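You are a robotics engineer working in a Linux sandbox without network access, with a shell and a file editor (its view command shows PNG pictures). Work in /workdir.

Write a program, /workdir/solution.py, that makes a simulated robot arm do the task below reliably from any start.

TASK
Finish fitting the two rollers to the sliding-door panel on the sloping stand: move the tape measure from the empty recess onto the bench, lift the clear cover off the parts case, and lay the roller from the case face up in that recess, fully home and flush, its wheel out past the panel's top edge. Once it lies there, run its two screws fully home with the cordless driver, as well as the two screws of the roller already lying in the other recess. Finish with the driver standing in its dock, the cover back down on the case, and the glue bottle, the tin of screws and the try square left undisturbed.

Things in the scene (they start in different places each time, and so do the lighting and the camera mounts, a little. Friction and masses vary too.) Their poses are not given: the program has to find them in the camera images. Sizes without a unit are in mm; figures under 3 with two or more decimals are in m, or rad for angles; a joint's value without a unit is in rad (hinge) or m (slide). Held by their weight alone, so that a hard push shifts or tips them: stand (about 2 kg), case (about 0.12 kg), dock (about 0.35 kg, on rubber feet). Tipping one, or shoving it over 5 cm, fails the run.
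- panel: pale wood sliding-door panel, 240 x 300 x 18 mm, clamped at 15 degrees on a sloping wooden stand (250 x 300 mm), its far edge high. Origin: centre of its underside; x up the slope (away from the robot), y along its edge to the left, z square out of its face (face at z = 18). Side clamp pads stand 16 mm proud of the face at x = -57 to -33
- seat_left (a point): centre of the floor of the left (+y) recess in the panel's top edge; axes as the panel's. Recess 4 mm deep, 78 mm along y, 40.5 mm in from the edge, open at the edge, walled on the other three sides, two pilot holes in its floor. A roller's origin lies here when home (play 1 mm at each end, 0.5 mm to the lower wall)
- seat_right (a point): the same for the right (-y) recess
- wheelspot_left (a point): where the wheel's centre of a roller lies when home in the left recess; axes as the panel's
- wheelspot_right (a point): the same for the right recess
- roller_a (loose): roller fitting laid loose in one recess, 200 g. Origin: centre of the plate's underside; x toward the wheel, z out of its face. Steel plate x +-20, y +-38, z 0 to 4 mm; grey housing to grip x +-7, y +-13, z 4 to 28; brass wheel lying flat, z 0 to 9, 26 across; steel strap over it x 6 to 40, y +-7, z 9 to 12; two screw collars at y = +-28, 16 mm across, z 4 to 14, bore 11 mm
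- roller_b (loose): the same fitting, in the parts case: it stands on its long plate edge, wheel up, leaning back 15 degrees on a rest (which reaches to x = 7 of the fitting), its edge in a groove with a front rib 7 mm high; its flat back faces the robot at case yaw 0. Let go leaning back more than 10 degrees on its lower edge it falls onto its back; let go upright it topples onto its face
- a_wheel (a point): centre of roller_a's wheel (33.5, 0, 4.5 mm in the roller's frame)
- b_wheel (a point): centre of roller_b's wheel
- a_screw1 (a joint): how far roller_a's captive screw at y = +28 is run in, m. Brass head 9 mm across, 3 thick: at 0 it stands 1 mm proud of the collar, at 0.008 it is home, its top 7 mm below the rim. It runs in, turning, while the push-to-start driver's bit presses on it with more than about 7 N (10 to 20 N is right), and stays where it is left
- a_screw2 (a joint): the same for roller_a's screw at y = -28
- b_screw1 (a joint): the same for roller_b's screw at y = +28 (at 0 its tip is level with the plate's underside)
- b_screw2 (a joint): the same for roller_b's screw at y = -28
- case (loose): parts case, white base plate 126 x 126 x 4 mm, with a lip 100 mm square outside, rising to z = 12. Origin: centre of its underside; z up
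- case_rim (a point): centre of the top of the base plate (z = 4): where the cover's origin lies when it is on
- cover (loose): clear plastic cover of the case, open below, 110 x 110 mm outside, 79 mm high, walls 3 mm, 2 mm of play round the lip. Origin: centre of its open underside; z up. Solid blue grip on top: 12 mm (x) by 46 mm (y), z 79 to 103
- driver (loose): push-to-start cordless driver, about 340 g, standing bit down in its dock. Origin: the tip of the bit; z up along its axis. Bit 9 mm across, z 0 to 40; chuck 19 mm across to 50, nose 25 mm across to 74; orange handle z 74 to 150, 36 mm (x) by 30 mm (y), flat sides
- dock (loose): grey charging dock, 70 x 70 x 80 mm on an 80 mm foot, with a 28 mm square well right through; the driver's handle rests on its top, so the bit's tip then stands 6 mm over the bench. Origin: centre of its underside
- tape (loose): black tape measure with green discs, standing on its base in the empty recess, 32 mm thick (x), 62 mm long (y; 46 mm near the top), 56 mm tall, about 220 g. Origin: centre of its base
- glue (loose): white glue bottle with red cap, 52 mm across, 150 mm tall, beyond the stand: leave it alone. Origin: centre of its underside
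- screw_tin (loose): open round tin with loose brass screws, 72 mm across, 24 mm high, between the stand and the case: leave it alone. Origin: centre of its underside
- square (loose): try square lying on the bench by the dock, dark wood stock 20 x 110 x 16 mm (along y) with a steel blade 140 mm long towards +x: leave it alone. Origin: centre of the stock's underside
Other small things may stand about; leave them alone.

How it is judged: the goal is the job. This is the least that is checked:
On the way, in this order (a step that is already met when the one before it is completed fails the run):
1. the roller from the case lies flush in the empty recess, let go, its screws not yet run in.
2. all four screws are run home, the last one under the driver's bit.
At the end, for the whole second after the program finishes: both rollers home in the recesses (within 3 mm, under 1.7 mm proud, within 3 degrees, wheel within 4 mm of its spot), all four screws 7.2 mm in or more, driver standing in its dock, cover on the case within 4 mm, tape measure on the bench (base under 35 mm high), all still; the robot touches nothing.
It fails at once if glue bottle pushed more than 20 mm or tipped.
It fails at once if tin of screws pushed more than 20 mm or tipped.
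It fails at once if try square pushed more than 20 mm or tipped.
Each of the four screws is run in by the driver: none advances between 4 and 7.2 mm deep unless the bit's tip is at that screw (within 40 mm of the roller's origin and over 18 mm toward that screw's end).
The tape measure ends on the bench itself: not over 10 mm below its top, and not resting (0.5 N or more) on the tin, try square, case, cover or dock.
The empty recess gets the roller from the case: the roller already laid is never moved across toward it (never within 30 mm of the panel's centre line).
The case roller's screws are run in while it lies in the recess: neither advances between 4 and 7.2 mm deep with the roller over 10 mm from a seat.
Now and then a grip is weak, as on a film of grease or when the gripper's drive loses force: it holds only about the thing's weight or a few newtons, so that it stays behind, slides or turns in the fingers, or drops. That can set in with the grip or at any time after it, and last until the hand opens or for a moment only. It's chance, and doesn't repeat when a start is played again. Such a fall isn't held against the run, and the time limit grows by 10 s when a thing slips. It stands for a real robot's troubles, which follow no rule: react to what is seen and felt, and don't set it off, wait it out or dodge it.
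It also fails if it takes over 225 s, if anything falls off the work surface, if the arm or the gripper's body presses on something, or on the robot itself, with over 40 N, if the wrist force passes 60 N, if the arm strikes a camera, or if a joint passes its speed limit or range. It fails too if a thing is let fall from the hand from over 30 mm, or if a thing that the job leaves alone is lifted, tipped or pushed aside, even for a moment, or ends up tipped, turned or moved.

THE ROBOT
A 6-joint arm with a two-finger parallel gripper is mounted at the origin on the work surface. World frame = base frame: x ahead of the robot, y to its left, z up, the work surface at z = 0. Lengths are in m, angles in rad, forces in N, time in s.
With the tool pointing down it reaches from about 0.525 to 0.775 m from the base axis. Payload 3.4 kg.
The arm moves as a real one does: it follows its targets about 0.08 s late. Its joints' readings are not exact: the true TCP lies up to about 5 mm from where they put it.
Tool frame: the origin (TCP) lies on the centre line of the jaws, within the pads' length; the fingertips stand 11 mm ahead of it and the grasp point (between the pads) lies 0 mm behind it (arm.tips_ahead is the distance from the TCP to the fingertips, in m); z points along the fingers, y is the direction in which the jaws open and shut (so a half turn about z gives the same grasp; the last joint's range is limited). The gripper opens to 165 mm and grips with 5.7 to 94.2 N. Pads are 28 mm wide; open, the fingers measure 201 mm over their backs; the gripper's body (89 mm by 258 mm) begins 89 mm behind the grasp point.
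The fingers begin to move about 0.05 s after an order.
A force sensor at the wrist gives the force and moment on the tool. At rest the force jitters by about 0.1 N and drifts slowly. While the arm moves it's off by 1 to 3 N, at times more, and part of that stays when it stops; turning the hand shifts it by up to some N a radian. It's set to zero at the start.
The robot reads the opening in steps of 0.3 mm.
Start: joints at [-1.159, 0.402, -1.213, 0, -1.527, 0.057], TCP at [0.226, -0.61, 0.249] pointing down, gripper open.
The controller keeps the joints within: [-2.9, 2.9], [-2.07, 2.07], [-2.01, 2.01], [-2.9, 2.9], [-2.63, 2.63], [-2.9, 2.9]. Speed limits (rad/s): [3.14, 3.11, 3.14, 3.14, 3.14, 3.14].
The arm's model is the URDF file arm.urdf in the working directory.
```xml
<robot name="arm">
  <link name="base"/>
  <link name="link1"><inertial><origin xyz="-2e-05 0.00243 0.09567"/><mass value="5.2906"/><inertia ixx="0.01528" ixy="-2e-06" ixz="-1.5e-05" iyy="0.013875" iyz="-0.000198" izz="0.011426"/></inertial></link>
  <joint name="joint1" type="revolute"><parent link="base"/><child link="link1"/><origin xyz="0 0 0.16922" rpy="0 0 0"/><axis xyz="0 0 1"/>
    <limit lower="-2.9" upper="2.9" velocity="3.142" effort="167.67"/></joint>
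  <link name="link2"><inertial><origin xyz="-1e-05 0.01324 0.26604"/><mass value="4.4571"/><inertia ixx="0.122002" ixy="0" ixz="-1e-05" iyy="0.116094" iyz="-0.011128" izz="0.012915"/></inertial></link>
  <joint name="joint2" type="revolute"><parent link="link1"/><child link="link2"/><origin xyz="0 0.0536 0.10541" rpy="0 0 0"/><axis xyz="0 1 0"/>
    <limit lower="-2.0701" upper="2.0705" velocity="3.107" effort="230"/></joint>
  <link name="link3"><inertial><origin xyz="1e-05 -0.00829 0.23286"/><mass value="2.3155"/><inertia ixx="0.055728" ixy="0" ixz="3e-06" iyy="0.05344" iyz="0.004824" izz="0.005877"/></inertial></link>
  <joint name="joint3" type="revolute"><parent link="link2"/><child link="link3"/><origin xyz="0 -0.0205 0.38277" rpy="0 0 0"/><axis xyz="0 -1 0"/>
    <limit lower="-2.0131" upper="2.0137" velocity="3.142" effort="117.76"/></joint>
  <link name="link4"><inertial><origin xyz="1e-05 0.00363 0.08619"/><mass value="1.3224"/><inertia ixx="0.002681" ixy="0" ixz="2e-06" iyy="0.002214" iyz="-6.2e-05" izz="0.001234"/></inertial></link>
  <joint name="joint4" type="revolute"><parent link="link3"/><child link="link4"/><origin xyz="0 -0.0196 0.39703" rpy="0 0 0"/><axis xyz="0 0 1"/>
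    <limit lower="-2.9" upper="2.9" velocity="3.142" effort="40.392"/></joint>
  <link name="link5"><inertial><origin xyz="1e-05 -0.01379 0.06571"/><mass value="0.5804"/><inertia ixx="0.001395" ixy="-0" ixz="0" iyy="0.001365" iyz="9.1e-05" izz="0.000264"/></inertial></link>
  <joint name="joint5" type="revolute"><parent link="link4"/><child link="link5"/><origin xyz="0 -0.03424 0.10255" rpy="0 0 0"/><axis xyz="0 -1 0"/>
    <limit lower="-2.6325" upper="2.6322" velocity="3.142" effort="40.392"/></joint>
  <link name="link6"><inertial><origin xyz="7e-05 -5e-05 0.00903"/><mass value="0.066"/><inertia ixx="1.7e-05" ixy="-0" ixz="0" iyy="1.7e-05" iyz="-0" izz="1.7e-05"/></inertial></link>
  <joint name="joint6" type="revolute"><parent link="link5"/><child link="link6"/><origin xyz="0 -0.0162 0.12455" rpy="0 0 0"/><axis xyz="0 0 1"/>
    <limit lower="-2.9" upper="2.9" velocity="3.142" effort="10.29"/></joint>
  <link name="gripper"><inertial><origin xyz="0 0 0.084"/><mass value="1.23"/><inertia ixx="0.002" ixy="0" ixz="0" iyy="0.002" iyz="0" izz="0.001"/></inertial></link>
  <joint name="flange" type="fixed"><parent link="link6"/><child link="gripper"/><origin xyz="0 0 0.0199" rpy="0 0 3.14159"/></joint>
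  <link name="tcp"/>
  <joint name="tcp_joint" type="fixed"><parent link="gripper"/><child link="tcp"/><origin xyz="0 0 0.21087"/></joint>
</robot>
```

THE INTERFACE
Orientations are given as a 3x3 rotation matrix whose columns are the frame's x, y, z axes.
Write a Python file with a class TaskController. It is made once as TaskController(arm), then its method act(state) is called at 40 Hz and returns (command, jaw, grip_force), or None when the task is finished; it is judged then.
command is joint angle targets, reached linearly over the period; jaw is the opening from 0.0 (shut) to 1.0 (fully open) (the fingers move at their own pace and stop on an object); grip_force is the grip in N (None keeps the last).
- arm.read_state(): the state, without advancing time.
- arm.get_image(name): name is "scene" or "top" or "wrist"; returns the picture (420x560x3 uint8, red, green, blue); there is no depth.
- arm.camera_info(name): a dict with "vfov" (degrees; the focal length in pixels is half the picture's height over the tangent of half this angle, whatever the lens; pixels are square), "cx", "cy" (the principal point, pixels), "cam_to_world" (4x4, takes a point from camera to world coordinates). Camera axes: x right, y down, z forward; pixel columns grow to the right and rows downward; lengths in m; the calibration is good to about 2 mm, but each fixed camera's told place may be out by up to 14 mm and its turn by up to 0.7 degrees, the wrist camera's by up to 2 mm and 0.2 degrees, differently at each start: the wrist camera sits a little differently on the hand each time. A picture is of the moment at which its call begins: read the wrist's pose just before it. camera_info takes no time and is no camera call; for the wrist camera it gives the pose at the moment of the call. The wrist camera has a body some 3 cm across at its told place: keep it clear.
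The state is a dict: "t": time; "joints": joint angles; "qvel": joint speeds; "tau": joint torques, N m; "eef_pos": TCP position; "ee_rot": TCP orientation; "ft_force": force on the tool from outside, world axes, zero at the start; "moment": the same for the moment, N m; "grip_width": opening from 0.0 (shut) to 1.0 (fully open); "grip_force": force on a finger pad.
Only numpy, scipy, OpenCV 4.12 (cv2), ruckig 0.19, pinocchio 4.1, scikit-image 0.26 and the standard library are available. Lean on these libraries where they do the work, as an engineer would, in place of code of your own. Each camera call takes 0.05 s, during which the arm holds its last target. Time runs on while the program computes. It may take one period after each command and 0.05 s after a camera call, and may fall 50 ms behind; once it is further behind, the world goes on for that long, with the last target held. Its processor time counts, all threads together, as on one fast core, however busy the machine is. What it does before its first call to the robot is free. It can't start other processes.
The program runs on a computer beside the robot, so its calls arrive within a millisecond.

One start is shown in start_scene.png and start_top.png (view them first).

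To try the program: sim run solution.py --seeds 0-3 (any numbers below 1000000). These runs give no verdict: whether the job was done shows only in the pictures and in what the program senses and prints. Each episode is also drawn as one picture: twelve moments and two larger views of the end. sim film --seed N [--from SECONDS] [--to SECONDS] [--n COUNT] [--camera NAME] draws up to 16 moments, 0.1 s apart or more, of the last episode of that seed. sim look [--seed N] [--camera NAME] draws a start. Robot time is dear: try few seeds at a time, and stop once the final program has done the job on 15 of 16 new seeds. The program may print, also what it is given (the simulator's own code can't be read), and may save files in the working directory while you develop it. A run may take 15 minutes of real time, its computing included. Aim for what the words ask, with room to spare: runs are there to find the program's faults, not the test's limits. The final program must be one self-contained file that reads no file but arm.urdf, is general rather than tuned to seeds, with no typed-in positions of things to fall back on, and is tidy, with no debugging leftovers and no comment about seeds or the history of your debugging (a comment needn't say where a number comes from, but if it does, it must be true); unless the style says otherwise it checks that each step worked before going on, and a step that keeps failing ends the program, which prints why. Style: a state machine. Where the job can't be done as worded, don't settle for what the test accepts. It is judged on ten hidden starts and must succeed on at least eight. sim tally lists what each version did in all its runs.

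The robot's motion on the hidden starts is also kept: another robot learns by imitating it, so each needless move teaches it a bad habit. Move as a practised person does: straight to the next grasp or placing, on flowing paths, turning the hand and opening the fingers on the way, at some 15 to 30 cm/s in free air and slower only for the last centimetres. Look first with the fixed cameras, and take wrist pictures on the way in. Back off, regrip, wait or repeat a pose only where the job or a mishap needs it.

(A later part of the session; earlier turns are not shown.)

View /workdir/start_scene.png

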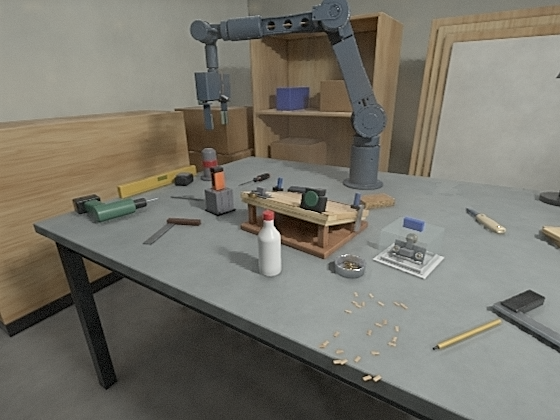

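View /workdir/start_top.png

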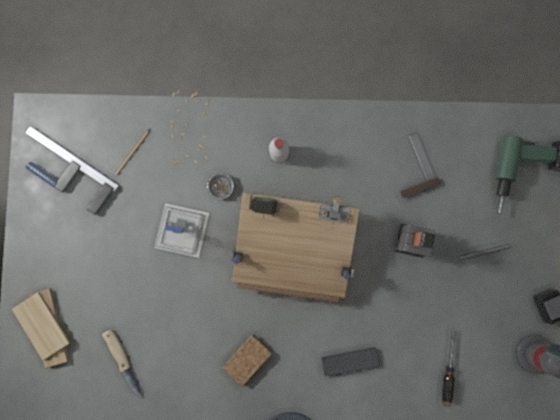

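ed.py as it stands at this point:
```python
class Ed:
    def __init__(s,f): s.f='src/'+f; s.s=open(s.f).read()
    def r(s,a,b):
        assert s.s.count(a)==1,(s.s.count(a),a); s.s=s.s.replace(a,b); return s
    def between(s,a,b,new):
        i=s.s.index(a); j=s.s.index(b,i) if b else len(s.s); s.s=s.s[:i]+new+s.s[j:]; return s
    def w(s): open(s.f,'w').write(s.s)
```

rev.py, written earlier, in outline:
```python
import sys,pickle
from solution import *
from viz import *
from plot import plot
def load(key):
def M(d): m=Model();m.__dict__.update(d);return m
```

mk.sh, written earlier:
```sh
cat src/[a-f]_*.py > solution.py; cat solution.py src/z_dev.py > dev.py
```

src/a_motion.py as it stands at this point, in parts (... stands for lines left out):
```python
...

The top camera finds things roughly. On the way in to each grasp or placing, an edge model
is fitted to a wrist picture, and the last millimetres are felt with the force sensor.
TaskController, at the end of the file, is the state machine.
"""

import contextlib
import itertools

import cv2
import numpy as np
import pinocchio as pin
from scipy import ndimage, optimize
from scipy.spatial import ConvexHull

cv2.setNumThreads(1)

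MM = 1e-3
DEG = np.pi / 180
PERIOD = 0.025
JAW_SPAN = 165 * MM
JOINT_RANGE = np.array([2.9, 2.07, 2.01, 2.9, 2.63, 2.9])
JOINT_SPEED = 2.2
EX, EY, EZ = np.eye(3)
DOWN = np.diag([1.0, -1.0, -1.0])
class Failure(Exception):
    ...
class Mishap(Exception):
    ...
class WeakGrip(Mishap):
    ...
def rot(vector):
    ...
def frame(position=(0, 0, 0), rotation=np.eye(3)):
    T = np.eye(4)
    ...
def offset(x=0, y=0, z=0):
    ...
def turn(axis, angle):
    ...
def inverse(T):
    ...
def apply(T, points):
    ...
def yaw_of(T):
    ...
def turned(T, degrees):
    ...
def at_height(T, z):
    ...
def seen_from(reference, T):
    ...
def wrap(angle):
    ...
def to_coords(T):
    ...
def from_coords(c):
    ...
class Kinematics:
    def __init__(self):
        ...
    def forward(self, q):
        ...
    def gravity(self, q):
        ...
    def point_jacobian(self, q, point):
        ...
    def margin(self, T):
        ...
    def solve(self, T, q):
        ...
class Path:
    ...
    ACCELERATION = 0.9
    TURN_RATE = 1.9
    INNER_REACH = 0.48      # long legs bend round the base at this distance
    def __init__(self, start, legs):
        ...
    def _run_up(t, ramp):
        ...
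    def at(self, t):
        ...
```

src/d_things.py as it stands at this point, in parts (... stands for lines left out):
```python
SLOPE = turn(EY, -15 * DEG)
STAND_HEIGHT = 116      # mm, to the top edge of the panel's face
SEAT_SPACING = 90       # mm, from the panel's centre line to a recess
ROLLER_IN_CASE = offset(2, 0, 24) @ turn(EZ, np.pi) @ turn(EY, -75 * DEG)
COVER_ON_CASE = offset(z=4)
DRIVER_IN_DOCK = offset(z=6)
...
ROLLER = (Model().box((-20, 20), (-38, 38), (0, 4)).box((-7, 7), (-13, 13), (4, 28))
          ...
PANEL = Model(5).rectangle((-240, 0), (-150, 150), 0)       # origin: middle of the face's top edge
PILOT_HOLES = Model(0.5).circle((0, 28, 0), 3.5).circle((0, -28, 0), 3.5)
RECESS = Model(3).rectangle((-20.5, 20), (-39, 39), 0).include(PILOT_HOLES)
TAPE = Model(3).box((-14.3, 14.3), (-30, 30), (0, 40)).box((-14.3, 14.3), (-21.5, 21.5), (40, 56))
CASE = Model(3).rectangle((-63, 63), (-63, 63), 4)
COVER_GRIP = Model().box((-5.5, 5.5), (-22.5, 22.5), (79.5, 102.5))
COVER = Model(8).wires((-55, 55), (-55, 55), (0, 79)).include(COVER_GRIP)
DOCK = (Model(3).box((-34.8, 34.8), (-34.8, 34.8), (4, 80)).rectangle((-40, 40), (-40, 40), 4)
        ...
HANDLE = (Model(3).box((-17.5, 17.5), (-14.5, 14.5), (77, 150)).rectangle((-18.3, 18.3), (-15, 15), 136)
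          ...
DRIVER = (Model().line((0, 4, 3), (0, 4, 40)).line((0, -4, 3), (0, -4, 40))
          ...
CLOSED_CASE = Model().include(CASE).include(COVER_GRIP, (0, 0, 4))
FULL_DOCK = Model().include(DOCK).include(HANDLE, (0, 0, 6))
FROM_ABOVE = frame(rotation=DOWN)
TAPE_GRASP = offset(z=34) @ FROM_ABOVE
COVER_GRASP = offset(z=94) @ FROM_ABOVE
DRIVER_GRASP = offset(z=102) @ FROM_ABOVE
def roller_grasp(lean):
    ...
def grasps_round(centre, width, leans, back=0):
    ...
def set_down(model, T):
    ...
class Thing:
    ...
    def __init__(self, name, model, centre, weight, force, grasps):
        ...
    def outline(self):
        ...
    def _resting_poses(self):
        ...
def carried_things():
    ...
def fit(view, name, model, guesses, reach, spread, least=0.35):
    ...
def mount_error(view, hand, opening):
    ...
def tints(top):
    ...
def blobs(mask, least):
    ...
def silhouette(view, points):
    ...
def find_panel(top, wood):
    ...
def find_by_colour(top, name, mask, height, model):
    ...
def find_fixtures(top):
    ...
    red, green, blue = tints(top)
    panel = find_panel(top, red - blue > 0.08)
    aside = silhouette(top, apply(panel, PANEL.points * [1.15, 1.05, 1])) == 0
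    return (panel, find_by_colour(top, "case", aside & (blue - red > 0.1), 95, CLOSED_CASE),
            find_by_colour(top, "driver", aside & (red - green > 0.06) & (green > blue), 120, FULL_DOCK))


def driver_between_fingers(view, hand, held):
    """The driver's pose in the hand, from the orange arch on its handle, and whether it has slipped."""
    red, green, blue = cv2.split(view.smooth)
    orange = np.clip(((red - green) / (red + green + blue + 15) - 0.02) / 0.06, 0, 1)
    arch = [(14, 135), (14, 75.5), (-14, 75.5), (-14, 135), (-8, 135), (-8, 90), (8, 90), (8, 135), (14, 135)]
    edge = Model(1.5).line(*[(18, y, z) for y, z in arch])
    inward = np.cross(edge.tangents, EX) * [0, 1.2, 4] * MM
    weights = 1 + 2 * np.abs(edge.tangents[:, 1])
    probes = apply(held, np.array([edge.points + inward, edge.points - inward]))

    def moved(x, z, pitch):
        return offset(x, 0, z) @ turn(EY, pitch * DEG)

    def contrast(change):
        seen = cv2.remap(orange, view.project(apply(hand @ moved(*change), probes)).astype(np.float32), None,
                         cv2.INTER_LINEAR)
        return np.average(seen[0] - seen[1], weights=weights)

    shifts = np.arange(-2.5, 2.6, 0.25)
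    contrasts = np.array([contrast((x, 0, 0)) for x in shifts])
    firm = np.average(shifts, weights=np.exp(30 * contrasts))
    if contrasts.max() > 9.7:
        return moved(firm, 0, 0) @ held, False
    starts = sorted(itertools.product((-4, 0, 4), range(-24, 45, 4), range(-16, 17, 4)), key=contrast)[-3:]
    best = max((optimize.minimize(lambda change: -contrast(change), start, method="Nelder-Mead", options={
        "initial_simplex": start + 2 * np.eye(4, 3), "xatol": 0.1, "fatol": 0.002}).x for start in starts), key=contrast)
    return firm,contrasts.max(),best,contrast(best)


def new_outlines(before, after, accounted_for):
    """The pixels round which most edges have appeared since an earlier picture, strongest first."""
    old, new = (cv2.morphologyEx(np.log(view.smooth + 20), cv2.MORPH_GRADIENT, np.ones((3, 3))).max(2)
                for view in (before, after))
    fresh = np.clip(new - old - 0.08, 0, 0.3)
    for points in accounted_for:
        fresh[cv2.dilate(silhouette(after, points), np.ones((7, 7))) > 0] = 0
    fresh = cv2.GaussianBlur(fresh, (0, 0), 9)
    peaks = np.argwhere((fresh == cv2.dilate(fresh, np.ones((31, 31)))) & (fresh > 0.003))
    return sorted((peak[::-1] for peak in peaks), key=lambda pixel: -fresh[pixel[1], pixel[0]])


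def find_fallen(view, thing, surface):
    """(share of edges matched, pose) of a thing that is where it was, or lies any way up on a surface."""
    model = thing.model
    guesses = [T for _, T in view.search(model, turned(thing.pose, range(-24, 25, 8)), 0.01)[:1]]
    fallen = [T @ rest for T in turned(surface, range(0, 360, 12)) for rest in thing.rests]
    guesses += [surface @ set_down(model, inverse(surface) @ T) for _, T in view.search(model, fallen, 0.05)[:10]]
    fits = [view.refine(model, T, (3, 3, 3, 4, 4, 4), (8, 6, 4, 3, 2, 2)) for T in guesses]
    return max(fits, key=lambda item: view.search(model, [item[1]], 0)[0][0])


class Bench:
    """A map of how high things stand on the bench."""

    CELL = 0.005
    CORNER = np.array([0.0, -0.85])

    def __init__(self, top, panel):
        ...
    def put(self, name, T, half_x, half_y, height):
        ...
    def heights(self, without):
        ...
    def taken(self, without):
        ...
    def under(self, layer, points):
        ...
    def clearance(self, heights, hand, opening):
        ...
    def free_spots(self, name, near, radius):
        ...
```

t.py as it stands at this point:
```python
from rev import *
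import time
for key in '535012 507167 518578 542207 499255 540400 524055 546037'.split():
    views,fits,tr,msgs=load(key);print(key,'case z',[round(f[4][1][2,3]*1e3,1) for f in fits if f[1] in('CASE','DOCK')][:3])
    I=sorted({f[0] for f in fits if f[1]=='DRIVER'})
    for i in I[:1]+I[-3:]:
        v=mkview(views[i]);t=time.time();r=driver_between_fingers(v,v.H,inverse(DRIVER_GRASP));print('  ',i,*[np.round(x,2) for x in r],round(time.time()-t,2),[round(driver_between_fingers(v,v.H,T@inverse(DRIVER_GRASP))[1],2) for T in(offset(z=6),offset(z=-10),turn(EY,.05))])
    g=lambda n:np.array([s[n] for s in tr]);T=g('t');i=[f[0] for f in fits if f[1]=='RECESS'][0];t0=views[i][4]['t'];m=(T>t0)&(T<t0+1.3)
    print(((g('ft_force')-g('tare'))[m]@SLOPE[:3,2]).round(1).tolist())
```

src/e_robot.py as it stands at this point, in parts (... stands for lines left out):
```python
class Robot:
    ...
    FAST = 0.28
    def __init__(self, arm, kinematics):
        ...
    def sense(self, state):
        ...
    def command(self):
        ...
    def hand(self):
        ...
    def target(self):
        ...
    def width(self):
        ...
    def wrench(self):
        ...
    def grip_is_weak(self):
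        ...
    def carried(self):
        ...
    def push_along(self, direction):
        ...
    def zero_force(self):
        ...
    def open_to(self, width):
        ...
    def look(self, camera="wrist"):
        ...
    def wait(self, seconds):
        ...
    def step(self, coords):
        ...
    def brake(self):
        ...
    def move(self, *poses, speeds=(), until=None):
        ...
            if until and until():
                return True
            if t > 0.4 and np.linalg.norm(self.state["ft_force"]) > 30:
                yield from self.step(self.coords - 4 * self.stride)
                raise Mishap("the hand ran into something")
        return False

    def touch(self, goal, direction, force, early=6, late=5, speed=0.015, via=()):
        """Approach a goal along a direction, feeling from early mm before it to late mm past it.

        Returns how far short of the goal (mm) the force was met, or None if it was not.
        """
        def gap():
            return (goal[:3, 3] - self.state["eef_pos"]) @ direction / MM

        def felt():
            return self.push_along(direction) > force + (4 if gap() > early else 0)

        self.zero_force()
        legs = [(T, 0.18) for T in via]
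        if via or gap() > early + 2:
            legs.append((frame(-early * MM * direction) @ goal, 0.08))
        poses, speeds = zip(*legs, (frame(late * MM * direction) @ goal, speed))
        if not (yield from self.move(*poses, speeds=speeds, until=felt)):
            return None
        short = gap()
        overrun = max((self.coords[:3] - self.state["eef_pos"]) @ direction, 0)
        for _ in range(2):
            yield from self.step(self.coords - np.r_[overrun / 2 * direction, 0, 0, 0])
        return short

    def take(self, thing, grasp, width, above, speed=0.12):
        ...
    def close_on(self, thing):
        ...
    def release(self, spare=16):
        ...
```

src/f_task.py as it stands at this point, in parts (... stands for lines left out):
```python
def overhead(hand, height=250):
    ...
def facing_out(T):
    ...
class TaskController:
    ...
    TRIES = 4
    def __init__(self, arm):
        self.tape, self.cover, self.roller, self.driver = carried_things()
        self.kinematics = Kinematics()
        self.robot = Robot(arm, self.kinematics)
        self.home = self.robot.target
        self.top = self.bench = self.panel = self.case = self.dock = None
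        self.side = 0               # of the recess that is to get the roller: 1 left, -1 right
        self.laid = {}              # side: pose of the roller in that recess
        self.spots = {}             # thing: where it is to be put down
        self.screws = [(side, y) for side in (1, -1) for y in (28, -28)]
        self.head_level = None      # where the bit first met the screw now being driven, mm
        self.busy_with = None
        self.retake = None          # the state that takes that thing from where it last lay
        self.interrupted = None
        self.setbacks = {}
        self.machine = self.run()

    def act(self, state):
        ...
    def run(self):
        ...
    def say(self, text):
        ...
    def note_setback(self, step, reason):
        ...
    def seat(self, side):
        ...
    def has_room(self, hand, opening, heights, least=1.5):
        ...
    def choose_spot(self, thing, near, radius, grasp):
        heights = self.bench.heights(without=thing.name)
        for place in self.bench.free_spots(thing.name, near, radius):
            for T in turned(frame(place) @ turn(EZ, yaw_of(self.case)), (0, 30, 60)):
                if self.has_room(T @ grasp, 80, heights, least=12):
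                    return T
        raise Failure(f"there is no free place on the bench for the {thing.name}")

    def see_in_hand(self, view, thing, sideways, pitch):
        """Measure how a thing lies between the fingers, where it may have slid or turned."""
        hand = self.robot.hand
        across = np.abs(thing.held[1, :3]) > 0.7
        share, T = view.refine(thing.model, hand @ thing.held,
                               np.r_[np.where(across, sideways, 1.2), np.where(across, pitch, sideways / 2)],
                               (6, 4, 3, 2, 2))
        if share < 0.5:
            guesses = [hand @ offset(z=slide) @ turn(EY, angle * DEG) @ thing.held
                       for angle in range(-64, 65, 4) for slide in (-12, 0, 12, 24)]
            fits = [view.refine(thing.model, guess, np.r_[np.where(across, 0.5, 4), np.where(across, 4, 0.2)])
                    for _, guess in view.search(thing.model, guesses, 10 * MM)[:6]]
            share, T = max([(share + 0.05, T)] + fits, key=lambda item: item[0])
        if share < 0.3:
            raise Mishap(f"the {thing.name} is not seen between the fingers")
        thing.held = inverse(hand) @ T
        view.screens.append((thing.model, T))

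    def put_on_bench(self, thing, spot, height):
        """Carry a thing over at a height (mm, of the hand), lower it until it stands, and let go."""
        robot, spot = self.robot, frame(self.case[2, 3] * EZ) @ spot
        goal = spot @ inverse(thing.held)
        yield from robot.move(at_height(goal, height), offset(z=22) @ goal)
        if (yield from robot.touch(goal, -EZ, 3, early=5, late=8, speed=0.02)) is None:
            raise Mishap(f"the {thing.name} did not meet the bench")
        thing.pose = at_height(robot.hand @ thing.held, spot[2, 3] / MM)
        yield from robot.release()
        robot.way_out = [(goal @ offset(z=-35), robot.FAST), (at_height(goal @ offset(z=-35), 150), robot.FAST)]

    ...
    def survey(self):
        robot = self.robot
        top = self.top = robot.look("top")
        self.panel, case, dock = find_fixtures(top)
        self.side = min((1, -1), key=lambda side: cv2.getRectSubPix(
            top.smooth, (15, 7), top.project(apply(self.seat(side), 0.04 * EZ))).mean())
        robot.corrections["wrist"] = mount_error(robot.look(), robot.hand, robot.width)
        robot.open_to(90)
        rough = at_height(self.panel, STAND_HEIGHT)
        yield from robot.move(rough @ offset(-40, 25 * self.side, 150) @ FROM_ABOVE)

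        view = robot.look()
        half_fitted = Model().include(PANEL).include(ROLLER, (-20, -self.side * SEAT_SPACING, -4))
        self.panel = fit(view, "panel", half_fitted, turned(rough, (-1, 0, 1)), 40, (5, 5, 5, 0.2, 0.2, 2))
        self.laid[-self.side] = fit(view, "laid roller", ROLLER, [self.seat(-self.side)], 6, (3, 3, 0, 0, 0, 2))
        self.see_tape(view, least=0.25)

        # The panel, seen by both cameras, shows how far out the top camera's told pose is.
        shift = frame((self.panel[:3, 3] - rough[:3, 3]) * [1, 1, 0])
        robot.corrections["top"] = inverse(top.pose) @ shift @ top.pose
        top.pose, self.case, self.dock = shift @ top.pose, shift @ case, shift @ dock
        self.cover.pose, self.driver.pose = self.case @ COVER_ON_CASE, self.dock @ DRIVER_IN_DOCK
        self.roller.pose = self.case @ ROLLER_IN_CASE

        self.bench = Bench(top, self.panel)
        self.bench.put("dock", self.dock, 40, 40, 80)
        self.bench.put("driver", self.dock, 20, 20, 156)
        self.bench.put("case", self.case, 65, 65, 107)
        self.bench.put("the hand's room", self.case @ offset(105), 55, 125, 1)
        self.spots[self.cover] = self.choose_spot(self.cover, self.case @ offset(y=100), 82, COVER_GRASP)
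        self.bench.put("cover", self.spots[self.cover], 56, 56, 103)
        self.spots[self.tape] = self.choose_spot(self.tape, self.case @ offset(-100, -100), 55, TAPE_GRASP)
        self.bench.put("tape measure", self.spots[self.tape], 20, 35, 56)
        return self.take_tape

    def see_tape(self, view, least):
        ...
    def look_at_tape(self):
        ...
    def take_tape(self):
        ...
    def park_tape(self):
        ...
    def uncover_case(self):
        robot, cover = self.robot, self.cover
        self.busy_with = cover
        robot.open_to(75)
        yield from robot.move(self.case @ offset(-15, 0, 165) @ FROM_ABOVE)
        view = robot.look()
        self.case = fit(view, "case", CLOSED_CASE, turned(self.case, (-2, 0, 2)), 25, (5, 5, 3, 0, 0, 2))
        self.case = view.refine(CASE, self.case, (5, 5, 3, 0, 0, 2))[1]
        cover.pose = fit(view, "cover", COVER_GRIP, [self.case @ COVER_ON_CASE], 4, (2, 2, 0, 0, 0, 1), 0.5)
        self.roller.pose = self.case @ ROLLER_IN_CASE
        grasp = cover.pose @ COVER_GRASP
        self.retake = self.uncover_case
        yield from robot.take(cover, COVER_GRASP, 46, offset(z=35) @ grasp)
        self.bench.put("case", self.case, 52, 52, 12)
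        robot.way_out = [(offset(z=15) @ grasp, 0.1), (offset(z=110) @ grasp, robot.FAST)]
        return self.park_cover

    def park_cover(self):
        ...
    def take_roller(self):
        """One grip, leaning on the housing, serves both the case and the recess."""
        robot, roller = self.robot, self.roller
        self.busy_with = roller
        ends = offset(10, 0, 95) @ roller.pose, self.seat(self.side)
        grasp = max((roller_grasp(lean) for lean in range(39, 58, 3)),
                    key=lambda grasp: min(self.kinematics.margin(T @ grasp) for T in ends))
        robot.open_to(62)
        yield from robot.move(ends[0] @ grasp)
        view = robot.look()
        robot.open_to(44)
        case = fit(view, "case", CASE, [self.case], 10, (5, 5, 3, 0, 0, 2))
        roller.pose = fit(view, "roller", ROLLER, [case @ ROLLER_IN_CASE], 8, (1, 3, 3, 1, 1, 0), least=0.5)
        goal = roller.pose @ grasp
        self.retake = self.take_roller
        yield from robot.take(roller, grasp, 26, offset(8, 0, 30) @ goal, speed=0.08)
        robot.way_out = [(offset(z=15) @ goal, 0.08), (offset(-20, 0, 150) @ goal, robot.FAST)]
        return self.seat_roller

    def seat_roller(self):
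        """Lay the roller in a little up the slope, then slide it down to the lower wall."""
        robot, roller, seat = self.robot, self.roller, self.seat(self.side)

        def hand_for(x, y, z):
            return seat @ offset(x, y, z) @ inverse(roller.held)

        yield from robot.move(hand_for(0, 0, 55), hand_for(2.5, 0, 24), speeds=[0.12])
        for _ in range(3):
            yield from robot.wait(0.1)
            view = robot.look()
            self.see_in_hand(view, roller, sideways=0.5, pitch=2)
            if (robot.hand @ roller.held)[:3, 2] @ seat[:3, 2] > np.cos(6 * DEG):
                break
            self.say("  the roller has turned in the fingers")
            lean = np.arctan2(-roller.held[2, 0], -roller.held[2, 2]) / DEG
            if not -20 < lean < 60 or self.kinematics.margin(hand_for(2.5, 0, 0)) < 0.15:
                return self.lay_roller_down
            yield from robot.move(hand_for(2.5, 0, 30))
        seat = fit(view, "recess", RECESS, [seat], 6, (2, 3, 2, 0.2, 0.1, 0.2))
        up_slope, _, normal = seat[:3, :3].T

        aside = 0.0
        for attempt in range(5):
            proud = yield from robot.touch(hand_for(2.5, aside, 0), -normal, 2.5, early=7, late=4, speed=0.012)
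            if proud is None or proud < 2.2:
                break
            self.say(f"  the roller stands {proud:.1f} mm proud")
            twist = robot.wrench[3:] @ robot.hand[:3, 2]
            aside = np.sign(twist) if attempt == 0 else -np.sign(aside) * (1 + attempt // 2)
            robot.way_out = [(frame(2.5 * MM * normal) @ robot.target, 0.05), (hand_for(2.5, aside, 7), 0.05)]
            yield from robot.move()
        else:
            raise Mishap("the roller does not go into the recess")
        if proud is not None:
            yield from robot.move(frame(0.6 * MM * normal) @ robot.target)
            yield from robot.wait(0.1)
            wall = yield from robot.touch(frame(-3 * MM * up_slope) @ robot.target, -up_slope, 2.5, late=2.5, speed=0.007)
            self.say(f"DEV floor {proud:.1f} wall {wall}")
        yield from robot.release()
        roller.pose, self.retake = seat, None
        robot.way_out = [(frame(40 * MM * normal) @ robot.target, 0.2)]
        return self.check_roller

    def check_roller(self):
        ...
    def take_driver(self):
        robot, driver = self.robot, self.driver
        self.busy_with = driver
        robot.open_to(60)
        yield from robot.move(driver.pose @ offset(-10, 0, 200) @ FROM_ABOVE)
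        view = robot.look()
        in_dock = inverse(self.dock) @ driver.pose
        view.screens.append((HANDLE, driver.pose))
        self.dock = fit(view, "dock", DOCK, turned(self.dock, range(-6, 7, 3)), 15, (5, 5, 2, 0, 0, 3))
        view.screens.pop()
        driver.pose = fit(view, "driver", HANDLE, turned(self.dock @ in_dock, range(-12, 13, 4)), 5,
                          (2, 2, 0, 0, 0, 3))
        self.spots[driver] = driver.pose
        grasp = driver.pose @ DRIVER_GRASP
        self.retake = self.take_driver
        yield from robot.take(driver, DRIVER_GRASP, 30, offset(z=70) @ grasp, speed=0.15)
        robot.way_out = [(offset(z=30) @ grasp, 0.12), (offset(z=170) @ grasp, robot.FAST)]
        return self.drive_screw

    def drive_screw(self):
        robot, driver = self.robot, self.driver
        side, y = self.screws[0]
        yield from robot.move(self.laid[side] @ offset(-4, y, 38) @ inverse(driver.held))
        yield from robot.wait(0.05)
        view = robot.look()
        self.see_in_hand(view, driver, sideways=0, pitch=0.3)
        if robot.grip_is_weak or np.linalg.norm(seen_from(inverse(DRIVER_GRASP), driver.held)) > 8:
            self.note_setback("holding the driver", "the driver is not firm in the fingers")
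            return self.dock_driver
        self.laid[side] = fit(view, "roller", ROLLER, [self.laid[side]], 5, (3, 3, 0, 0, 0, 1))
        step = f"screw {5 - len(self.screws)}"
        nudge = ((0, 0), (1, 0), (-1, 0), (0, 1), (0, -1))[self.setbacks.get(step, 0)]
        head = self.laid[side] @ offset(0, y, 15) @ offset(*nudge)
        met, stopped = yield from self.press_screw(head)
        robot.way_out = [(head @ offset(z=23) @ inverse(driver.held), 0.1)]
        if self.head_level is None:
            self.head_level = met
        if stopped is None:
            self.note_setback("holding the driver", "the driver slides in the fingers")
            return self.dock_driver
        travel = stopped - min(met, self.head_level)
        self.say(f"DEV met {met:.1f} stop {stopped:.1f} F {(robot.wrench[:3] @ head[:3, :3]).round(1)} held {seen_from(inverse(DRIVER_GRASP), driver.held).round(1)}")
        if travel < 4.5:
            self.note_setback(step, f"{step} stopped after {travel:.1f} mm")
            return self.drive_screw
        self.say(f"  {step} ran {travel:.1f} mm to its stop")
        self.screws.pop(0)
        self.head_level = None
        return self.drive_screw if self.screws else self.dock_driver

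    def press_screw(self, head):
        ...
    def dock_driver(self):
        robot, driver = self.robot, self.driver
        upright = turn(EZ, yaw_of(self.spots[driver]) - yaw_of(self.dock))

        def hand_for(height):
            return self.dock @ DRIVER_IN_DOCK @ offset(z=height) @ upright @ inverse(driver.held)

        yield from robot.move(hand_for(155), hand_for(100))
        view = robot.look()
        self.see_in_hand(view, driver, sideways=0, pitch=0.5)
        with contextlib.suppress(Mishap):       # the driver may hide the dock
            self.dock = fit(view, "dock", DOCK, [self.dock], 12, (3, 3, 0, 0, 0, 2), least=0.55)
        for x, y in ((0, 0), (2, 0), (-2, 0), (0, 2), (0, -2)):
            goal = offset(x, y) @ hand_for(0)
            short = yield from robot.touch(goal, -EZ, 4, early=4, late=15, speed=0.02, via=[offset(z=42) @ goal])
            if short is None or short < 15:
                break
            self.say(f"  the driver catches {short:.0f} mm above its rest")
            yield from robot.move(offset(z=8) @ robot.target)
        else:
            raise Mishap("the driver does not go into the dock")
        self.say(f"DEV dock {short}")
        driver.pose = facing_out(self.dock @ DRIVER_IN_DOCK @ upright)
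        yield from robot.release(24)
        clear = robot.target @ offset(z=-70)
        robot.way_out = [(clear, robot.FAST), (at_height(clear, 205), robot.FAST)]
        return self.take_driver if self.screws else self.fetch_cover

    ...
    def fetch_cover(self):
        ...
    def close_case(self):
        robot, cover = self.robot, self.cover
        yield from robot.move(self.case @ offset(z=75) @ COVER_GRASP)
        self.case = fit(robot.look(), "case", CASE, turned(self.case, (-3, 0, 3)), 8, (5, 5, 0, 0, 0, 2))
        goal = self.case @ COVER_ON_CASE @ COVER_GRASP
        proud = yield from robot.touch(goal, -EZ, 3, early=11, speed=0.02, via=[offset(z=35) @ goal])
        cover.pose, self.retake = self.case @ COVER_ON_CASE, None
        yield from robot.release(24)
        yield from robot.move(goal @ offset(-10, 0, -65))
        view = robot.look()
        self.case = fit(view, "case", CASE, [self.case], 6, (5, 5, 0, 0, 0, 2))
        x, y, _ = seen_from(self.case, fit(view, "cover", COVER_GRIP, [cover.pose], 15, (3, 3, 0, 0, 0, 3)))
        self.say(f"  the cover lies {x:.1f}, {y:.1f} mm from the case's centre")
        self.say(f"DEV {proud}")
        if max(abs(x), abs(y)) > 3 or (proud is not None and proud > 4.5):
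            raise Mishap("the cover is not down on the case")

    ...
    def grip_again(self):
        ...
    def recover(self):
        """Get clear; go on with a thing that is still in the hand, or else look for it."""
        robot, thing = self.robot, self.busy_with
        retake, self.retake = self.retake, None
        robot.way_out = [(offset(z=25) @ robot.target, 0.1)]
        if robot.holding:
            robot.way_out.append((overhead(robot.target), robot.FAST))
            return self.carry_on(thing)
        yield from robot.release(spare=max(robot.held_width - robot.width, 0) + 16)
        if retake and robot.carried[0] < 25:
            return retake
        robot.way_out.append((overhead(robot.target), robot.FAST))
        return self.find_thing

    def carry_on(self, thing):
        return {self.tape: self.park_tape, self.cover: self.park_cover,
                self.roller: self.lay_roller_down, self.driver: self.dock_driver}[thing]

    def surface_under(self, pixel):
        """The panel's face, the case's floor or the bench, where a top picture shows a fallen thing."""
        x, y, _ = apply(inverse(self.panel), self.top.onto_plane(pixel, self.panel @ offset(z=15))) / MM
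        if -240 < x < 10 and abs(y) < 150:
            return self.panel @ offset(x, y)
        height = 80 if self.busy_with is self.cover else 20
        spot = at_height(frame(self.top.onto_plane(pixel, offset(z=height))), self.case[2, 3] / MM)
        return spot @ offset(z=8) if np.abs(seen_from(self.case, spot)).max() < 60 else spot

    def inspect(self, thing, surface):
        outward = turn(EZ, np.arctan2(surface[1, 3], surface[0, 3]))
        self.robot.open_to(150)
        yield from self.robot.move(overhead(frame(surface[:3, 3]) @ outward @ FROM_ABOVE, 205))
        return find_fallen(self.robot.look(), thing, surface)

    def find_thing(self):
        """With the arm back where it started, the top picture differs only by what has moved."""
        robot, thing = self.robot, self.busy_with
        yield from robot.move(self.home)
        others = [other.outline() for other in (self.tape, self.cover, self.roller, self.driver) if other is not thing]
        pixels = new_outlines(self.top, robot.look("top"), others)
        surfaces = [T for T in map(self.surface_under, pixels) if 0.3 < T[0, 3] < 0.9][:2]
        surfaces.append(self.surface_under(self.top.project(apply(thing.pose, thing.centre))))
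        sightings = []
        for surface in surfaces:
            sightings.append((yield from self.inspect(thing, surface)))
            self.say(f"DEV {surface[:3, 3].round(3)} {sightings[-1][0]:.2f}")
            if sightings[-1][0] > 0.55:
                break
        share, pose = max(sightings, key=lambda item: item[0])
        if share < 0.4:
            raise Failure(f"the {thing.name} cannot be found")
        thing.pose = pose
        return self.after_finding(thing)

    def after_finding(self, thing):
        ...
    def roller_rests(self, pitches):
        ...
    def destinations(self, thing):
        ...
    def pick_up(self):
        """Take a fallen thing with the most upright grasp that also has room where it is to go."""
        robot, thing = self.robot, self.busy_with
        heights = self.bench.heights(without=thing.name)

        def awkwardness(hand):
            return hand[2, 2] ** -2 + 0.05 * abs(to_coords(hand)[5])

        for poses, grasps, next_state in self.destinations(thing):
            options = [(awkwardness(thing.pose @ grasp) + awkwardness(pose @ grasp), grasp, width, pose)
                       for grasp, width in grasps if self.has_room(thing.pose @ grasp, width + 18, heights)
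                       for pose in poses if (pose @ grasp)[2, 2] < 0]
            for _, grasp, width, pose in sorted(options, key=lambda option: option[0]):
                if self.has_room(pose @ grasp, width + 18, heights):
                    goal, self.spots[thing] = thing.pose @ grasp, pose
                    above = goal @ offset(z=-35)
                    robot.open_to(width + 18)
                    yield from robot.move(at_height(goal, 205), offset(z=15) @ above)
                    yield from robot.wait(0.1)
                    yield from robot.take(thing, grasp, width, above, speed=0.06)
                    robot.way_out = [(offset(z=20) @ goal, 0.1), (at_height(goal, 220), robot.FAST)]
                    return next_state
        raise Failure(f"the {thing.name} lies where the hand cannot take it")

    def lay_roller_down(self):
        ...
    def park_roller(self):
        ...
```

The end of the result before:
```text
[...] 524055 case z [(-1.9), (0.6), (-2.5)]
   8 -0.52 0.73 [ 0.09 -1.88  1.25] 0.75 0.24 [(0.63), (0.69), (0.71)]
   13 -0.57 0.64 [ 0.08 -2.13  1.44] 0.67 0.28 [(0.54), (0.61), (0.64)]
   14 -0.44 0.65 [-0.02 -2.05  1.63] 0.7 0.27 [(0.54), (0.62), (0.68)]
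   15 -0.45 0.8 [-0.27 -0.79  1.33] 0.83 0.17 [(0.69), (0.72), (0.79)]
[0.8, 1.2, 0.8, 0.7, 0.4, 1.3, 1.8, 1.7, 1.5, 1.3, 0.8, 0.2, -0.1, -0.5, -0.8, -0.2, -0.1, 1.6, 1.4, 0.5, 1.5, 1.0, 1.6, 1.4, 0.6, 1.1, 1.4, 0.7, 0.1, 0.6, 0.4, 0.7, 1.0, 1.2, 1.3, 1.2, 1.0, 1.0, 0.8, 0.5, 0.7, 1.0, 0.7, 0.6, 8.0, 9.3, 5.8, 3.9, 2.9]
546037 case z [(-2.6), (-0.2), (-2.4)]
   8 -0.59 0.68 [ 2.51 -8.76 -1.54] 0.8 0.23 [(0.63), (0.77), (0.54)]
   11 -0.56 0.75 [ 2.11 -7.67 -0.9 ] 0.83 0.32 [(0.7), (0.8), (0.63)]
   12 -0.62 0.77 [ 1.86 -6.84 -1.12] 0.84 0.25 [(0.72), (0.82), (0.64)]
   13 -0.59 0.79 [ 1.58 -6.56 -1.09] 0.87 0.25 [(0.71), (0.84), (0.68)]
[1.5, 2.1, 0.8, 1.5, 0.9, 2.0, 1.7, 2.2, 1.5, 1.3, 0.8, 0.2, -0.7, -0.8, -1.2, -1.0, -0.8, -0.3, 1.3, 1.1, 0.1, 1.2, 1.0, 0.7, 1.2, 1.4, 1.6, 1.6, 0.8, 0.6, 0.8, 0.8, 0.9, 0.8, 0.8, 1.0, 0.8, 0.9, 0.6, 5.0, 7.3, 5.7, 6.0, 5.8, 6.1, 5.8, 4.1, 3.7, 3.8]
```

```bash
cd /workdir; python3 - <<'E'
from ed import Ed
Ed('a_motion.py').r("from scipy import ndimage, optimize","from scipy import ndimage").r("import itertools\n","").w()
e=Ed('d_things.py')
e.between("def driver_between_fingers","def new_outlines",'''def slipped_by(slide, pitch):
    """A slide (mm) along the fingers and a turn (degrees) between them, in the hand's frame."""
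    return turn(EY, pitch * DEG) @ offset(z=slide)


def driver_slip(view, hand):
    """The (slide, pitch) from the usual grasp at which the orange arch on the handle is seen."""
    red, green, blue = cv2.split(view.smooth)
    orange = np.clip(((red - green) / (red + green + blue + 15) - 0.02) / 0.06, 0, 1)
    arch = [(14, 135), (14, 75.5), (-14, 75.5), (-14, 135), (-8, 135), (-8, 90), (8, 90), (8, 135), (14, 135)]
    edge = Model().line(*[(18, y, z) for y, z in arch])
    inward = np.cross(edge.tangents, EX) * [0, 1.2, 3] * MM
    weights = 1 + 5 * np.abs(edge.tangents[:, 1])
    probes = apply(inverse(DRIVER_GRASP), np.vstack([edge.points + inward, edge.points - inward]))
    best = np.zeros(2)
    for grid in (np.mgrid[-24:42:2, -16:17:2], np.mgrid[-3:3.1:0.5, -3:3.1:0.5]):
        slips = best + grid.reshape(2, -1).T
        pixels = view.project(np.array([apply(hand @ slipped_by(*slip), probes) for slip in slips]))
        contrast = cv2.remap(orange, pixels.astype(np.float32), None, cv2.INTER_LINEAR) @ np.r_[weights, -weights]
        best = np.average(slips, 0, np.exp(80 * (contrast - contrast.max()) / weights.sum()))
    return best


''').w()
E
sh mk.sh; cat > t.py <<'E'
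from rev import *
import time
for key in '535012 507167 518578 542207 499255 540400 524055 546037'.split():
    views,fits,tr,msgs=load(key)
    I=sorted({f[0] for f in fits if f[1]=='DRIVER'});t=time.time()
    print(key,*[driver_slip(v,v.H).round(1) for v in map(mkview,[views[i] for i in I])],round((time.time()-t)/len(I),3),end=' | ')
    v=mkview(views[I[0]]);print(*[driver_slip(v,v.H@inverse(slipped_by(*s))).round(1) for s in((10,0),(-15,3),(5,-8))])
E
python3 t.py
```

```text
535012 [-1.7 -0.1] [-1.7  0.1] [-1.9  0.1] [-1.8  0.1] [-2.   0.5] 0.139 | [ 8.3 -0.1] [-16.8   3. ] [ 3.3 -8.1]
507167 [-0.3 -0.7] [-0.4 -0.5] [-0.4 -0.1] [-0.4 -0.1] [-0.3 -0.4] 0.133 | [10.1 -0.6] [-16.2   2. ] [ 4.9 -8.7]
518578 [-0.7  1.1] [-0.6  1.3] [-0.   1.4] [0.2 1.6] [-0.7  1.4] [-0.5  1.6] [-0.9  1.3] [-0.8  1.6] [-0.4  1.3] 0.116 | [8.8 1. ] [-14.8   4.3] [ 4.  -6.9]
542207 [-1.8 -0.7] [-1.5 -0.5] [-1.6 -0.2] [-1.5 -0.1] [-2.2 -0.5] 0.129 | [ 8.5 -0.7] [-17.5   2.2] [ 3.3 -8.7]
499255 [ 1.7 -0.8] [ 1.4 -1. ] [ 1.7 -0.5] [ 1.8 -0.4] [ 1.4 -1. ] [ 1.2 -1.2] 0.098 | [12.1 -0.7] [-14.1   2.1] [ 6.9 -8.8]
540400 [ 0.5 -0.4] [ 0.4 -0.4] [ 0.7 -0.1] [ 0.2 -0.3] [ 0.3 -0.8] 0.099 | [10.7 -0.3] [-14.8   2.6] [ 5.6 -8.4]
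524055 [-1.8  1.5] [-1.9  1.7] [-1.8  1.6] [-1.5  1.8] [-1.9  1.6] [-1.6  2. ] [-1.6  1.6] 0.093 | [7.6 1.4] [-15.7   4.6] [ 2.9 -6.6]
546037 [-2.3 -0.5] [-2.2 -0.2] [-2.   0.1] [-2. -0.] [-2.2 -0.1] [-2.3  0.2] 0.11 | [ 7.9 -0.4] [-17.9   2.3] [ 2.8 -8.4]
```

```bash
cd /workdir; python3 - <<'E'
from ed import Ed
e=Ed('e_robot.py')
e.r("speed=0.015, via=()):","speed=0.015, approach=0.055, via=()):").r("@ goal, 0.08))","@ goal, approach))").r("if gap() > early else","if gap() > early - 1.5 else").w()
e=Ed('d_things.py')
e.between("def find_fallen","class Bench",'''def find_fallen(view, thing, surface, twin):
    """(share of edges matched, pose) of a thing that is where it was, or lies any way up on a surface."""
    model = thing.model
    guesses = [view.search(model, turned(thing.pose, range(-24, 25, 8)), 0.01)[0][1]]
    fallen = [T @ rest for T in turned(surface, range(0, 360, 12)) for rest in thing.rests]
    guesses += [surface @ set_down(model, inverse(surface) @ T) for _, T in view.search(model, fallen, 0.05)[:12]]
    fits = [view.refine(model, T, (3, 3, 3, 4, 4, 4), (8, 6, 4, 3, 2, 2)) for T in guesses
            if np.linalg.norm(seen_from(surface, T)) < 180 and np.linalg.norm(seen_from(twin, T)) > 20]
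    return max(fits, key=lambda item: view.search(model, [item[1]], 0)[0][0], default=(0.0, thing.pose))


''').w()
e=Ed('f_task.py')
e.between("    def see_in_hand","    def put_on_bench","")
e.r("    def seat_roller(self):",'''    def see_held_roller(self, view):
        """Measure how the roller lies between the fingers, where it may have turned."""
        hand, roller = self.robot.hand, self.roller
        share, pose = view.refine(ROLLER, hand @ roller.held, (1.2, 0.5, 1.2, 0.2, 2, 0.2), (6, 4, 3, 2, 2))
        if share < 0.5:
            guesses = [hand @ roller.held @ offset(z=22) @ turn(EY, angle * DEG) @ offset(z=-22)
                       for angle in range(-80, 81, 4)]
            fits = [view.refine(ROLLER, guess, (4, 0.5, 4, 0.2, 4, 0.2))
                    for _, guess in view.search(ROLLER, guesses, 10 * MM)[:3]]
            share, pose = max([(share + 0.1, pose)] + fits, key=lambda item: item[0])
        if share < 0.45:
            raise Mishap("the roller is not seen between the fingers")
        roller.held = inverse(hand) @ pose
        view.screens.append((ROLLER, pose))

    def seat_roller(self):''').r("self.see_in_hand(view, roller, sideways=0.5, pitch=2)","self.see_held_roller(view)")
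e.r("-normal, 2.5, early=7","-normal, 3.2, early=7").r("proud < 2.2","proud < min(1.5 + 0.6 * attempt, 2.7)")
e.r("fit(view, \"dock\", DOCK, turned(self.dock, range(-6, 7, 3)), 15, (5, 5, 2, 0, 0, 3))","fit(view, \"dock\", DOCK, turned(on_bench, range(-6, 7, 3)), 15, (5, 5, 0, 0, 0, 3))")
e.r("        in_dock = inverse(self.dock) @ driver.pose\n","        in_dock, on_bench = inverse(self.dock) @ driver.pose, at_height(self.dock, self.case[2, 3] / MM)\n")
e.between("        robot.way_out = [(offset(z=30) @ grasp, 0.12)","        self.laid[side] = fit",'''        self.as_gripped = driver_slip(robot.look(), robot.hand)
        robot.way_out = [(offset(z=30) @ grasp, 0.12), (offset(z=170) @ grasp, robot.FAST)]
        return self.drive_screw

    def see_held_driver(self, view):
        """Allow for any slip since the driver was taken from the dock; True if it is still fit to use."""
        slide, pitch = driver_slip(view, self.robot.hand) - self.as_gripped
        if abs(slide) > 2.5 or abs(pitch) > 1.5:
            self.say(f"  the driver has slipped {slide:.1f} mm and {pitch:.1f} degrees")
            self.driver.held = slipped_by(slide, pitch) @ inverse(DRIVER_GRASP)
        else:
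            self.driver.held = inverse(DRIVER_GRASP)
        self.say(f"DEV slip {slide:.1f} {pitch:.1f}")
        view.screens.append((DRIVER, self.robot.hand @ self.driver.held))
        return abs(slide) < 6 and abs(pitch) < 3 and not self.robot.grip_is_weak

    def drive_screw(self):
        robot, driver = self.robot, self.driver
        side, y = self.screws[0]
        hover = 58 if robot.carried[0] < 20 else 38
        yield from robot.move(self.laid[side] @ offset(-4, y, hover) @ inverse(driver.held))
        yield from robot.wait(0.05)
        view = robot.look()
        if not self.see_held_driver(view):
            self.note_setback("holding the driver", "the driver is not firm in the fingers")
            robot.way_out = [(self.laid[side] @ offset(-4, y, 58) @ inverse(driver.held), 0.15)]
            return self.dock_driver
''')
e.r("        self.busy_with = None\n","        self.as_gripped = None      # how the driver looked in the fingers while still in the dock\n        self.busy_with = None\n")
e.r('''        self.see_in_hand(view, driver, sideways=0, pitch=0.5)
''','''        if self.as_gripped is not None:
            self.see_held_driver(view)
''').r("hand_for(155), hand_for(100))","hand_for(165), hand_for(115))").r("speed=0.02, via=[offset(z=42) @ goal])","speed=0.02, approach=0.045,\n                                           via=[offset(z=90) @ goal, offset(z=38) @ goal][bool(x or y):])")
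e.r("        heights = self.bench.heights(without=thing.name)\n\n        def awk","        heights = self.bench.heights(without=thing.name)\n        self.as_gripped = None\n\n        def awk")
e.r('''        self.case = fit(robot.look(), "case", CASE, turned(self.case, (-3, 0, 3)), 8, (5, 5, 0, 0, 0, 2))
''','''        view = robot.look()
        view.screens.append((COVER_GRIP, robot.hand @ cover.held))
        self.case = view.refine(CASE, self.case, (1, 1, 0, 0, 0, 0.5))[1]
''').r('''CASE, [self.case], 6, (5, 5, 0, 0, 0, 2))''','''CASE, turned(self.case, range(-9, 10, 3)), 20, (5, 5, 0, 0, 0, 2))''')
e.r('''        case = fit(view, "case", CASE, [self.case], 10, (5, 5, 3, 0, 0, 2))
''','''        case = fit(view, "case", CASE, turned(self.case, (-6, -3, 0, 3, 6)), 15, (5, 5, 3, 0, 0, 2))
        if np.linalg.norm(seen_from(self.case, case)[:2]) > 3:
            self.case = at_height(case, self.case[2, 3] / MM)
''')
e.r('''        robot.way_out.append((overhead(robot.target), robot.FAST))
        return self.find_thing
''','''        robot.way_out.append((overhead(robot.target), robot.FAST))
        still_there = np.linalg.norm(robot.target[:2, 3] - thing.pose[:2, 3]) < 0.09
        return self.look_again if still_there else self.find_thing
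''')
e.r("find_fallen(self.robot.look(), thing, surface)","find_fallen(self.robot.look(), thing, surface, twin=self.laid[-self.side])")
e.r("    def find_thing(self):",'''    def last_surface(self, thing):
        spot = frame(apply(thing.pose, thing.centre))
        return self.surface_under(lambda plane: self.top.onto_plane(self.top.project(at_height(spot, plane[2, 3] / MM)[:3, 3]), plane))

    def look_again(self):
        thing = self.busy_with
        share, pose = yield from self.inspect(thing, self.surface_under(apply(thing.pose, thing.centre)))
        self.say(f"DEV local {share:.2f}")
        if share < 0.55:
            return self.find_thing
        thing.pose = pose
        return self.after_finding(thing)

    def find_thing(self):''').between("    def last_surface","    def look_again","")
e.between("    def surface_under","    def inspect",'''    def surface_under(self, point):
        """A frame on the panel's face, the case's floor or the bench, beneath a point."""
        x, y, _ = seen_from(self.panel, frame(point))
        if -240 < x < 10 and abs(y) < 150:
            return self.panel @ offset(x, y)
        spot = at_height(frame(point), self.case[2, 3] / MM)
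        return spot @ offset(z=8) if np.abs(seen_from(self.case, spot)).max() < 60 else spot

    def surface_seen_at(self, pixel):
        surface = self.surface_under(self.top.onto_plane(pixel, self.panel))
        return self.surface_under(self.top.onto_plane(pixel, surface @ offset(z=80 if self.busy_with is self.cover else 20)))

''')
e.r("map(self.surface_under, pixels)","map(self.surface_seen_at, pixels)").r("self.surface_under(self.top.project(apply(thing.pose, thing.centre)))","self.surface_under(apply(thing.pose, thing.centre))")
e.w()
Ed('d_things.py').r("np.ones((7, 7))","np.ones((11, 11))").w()
E
cat > drops.txt <<'E'
531871 park_tape 1.3
531871 park_cover 0.95
531871 seat_roller 1.2
504470 park_tape 0.9
504470 seat_roller 2.2
522913 drive_screw 1.2
522913 close_case 0.7
535012 seat_roller 0.45
535012 drive_screw 2.0
E
sh mk.sh; time sim run dev.py --seeds 0-3 | grep -v -e 'DEV slip' -e ' ran .* mm'
```

```text
seed 0: ran (39.48 s, 0.05 s of it while the program computed)
  peaks (forces smoothed over 0.04 s; joint_speed as a share of its limit): {'wrist_N': 4.54, 'joint_speed': 0.35}
  printed:
    key 531871
       0.0 s  survey
       2.9 s  take_tape
       4.5 s  park_tape
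    FORCED DROP ['park_tape', '1.3'] [0.461 0.205 0.192]
       6.3 s    the tape measure slipped out of the fingers
       6.3 s  recover
       6.6 s  find_thing
      13.5 s    the hand cannot reach [0.389 0.033 0.217]
      13.5 s  recover
      13.6 s  find_thing
      19.6 s    the hand cannot reach [0.389 0.033 0.217]
      19.6 s  recover
      19.8 s  find_thing
      25.8 s    the hand cannot reach [0.389 0.033 0.217]
      25.8 s  recover
      26.0 s  find_thing
      32.0 s    the hand cannot reach [0.389 0.033 0.217]
      32.0 s  recover
      32.1 s  find_thing
      38.2 s    the hand cannot reach [0.389 0.033 0.217]
      38.2 s  giving up: find_thing did not work: the hand cannot reach [0.389 0.033 0.217]
seed 1: ran (14.82 s, 0.3 s of it while the program computed)
  peaks (forces smoothed over 0.04 s; joint_speed as a share of its limit): {'wrist_N': 4.69, 'joint_speed': 0.28}
  printed:
    key 504470
       0.0 s  survey
       2.9 s  take_tape
       4.6 s  park_tape
    FORCED DROP ['park_tape', '0.9'] [0.541 0.014 0.197]
       6.0 s    the tape measure slipped out of the fingers
       6.0 s  recover
       6.3 s  find_thing
      13.2 s  DEV [0.448 0.15  0.   ] 0.79
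      13.2 s  pick_up
      13.2 s  giving up: the tape measure lies where the hand cannot take it
seed 2: ran (59.48 s, 4.61 s of it while the program computed)
  peaks (forces smoothed over 0.04 s; joint_speed as a share of its limit): {'wrist_N': 12.89, 'joint_speed': 0.7}
  printed:
    key 522913
       0.0 s  survey
       2.8 s  take_tape
       4.3 s  park_tape
       7.7 s  uncover_case
      10.3 s  park_cover
      13.0 s  take_roller
      16.8 s  seat_roller
      22.1 s  DEV floor -0.6 wall -0.1263179081973584
      22.3 s  check_roller
      23.7 s    the roller lies -0.4, -0.8 mm and 0.6 degrees from its seat
      23.7 s  take_driver
      26.0 s  drive_screw
    FORCED DROP ['drive_screw', '1.2'] [ 0.57  -0.261  0.274]
      27.7 s    the driver slipped out of the fingers
      27.7 s  recover
      27.9 s  find_thing
      32.6 s  DEV [ 0.483 -0.299 -0.001] 0.56
      32.6 s  take_driver
      33.9 s    the driver is not seen where it should be
      33.9 s  recover
      34.0 s  look_again
      35.0 s  DEV local 0.48
      35.0 s  find_thing
      39.4 s  DEV [ 0.486 -0.296 -0.001] 0.64
      39.4 s  take_driver
      40.5 s    the driver is not seen where it should be
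      40.5 s  recover
      40.7 s  look_again
      41.7 s  DEV local 0.50
      41.7 s  find_thing
      46.0 s  DEV [ 0.486 -0.296 -0.001] 0.57
      46.0 s  take_driver
      47.2 s    the driver is not seen where it should be
      47.2 s  recover
      47.4 s  look_again
      48.4 s  DEV local 0.52
      48.4 s  find_thing
      52.6 s  DEV [ 0.486 -0.296 -0.001] 0.53
      55.1 s  DEV [ 0.456  0.133 -0.001] 0.48
      57.6 s  DEV [ 0.571 -0.307 -0.001] 0.54
      57.6 s  pick_up
      57.6 s  giving up: the driver lies where the hand cannot take it
seed 3: ran (31.97 s, 1.52 s of it while the program computed)
  peaks (forces smoothed over 0.04 s; joint_speed as a share of its limit): {'wrist_N': 15.8, 'joint_speed': 0.66}
  printed:
    key 535012
       0.0 s  survey
       2.6 s  take_tape
       4.2 s  park_tape
       7.6 s  uncover_case
      10.2 s  park_cover
      12.9 s  take_roller
      16.7 s  seat_roller
    FORCED DROP ['seat_roller', '0.45'] [0.578 0.335 0.067]
      17.6 s    the roller slipped out of the fingers
      17.6 s  recover
      17.8 s  take_roller
      18.7 s    the roller is not seen where it should be
      18.7 s  recover
      18.9 s  look_again
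      21.2 s  DEV local 0.53
      21.2 s  find_thing
      29.7 s  DEV [0.508 0.323 0.006] 0.61
      29.7 s  pick_up
      29.7 s  giving up: the roller lies where the hand cannot take it
seed 0 drawn, picture: /workdir/pics/film_45_0.png
seed 1 drawn, picture: /workdir/pics/film_45_1.png
seed 2 drawn, picture: /workdir/pics/film_45_2.png
seed 3 drawn, picture: /workdir/pics/film_45_3.png
4 run

real	5m40.303s
user	0m0.081s
sys	0m0.032s
```

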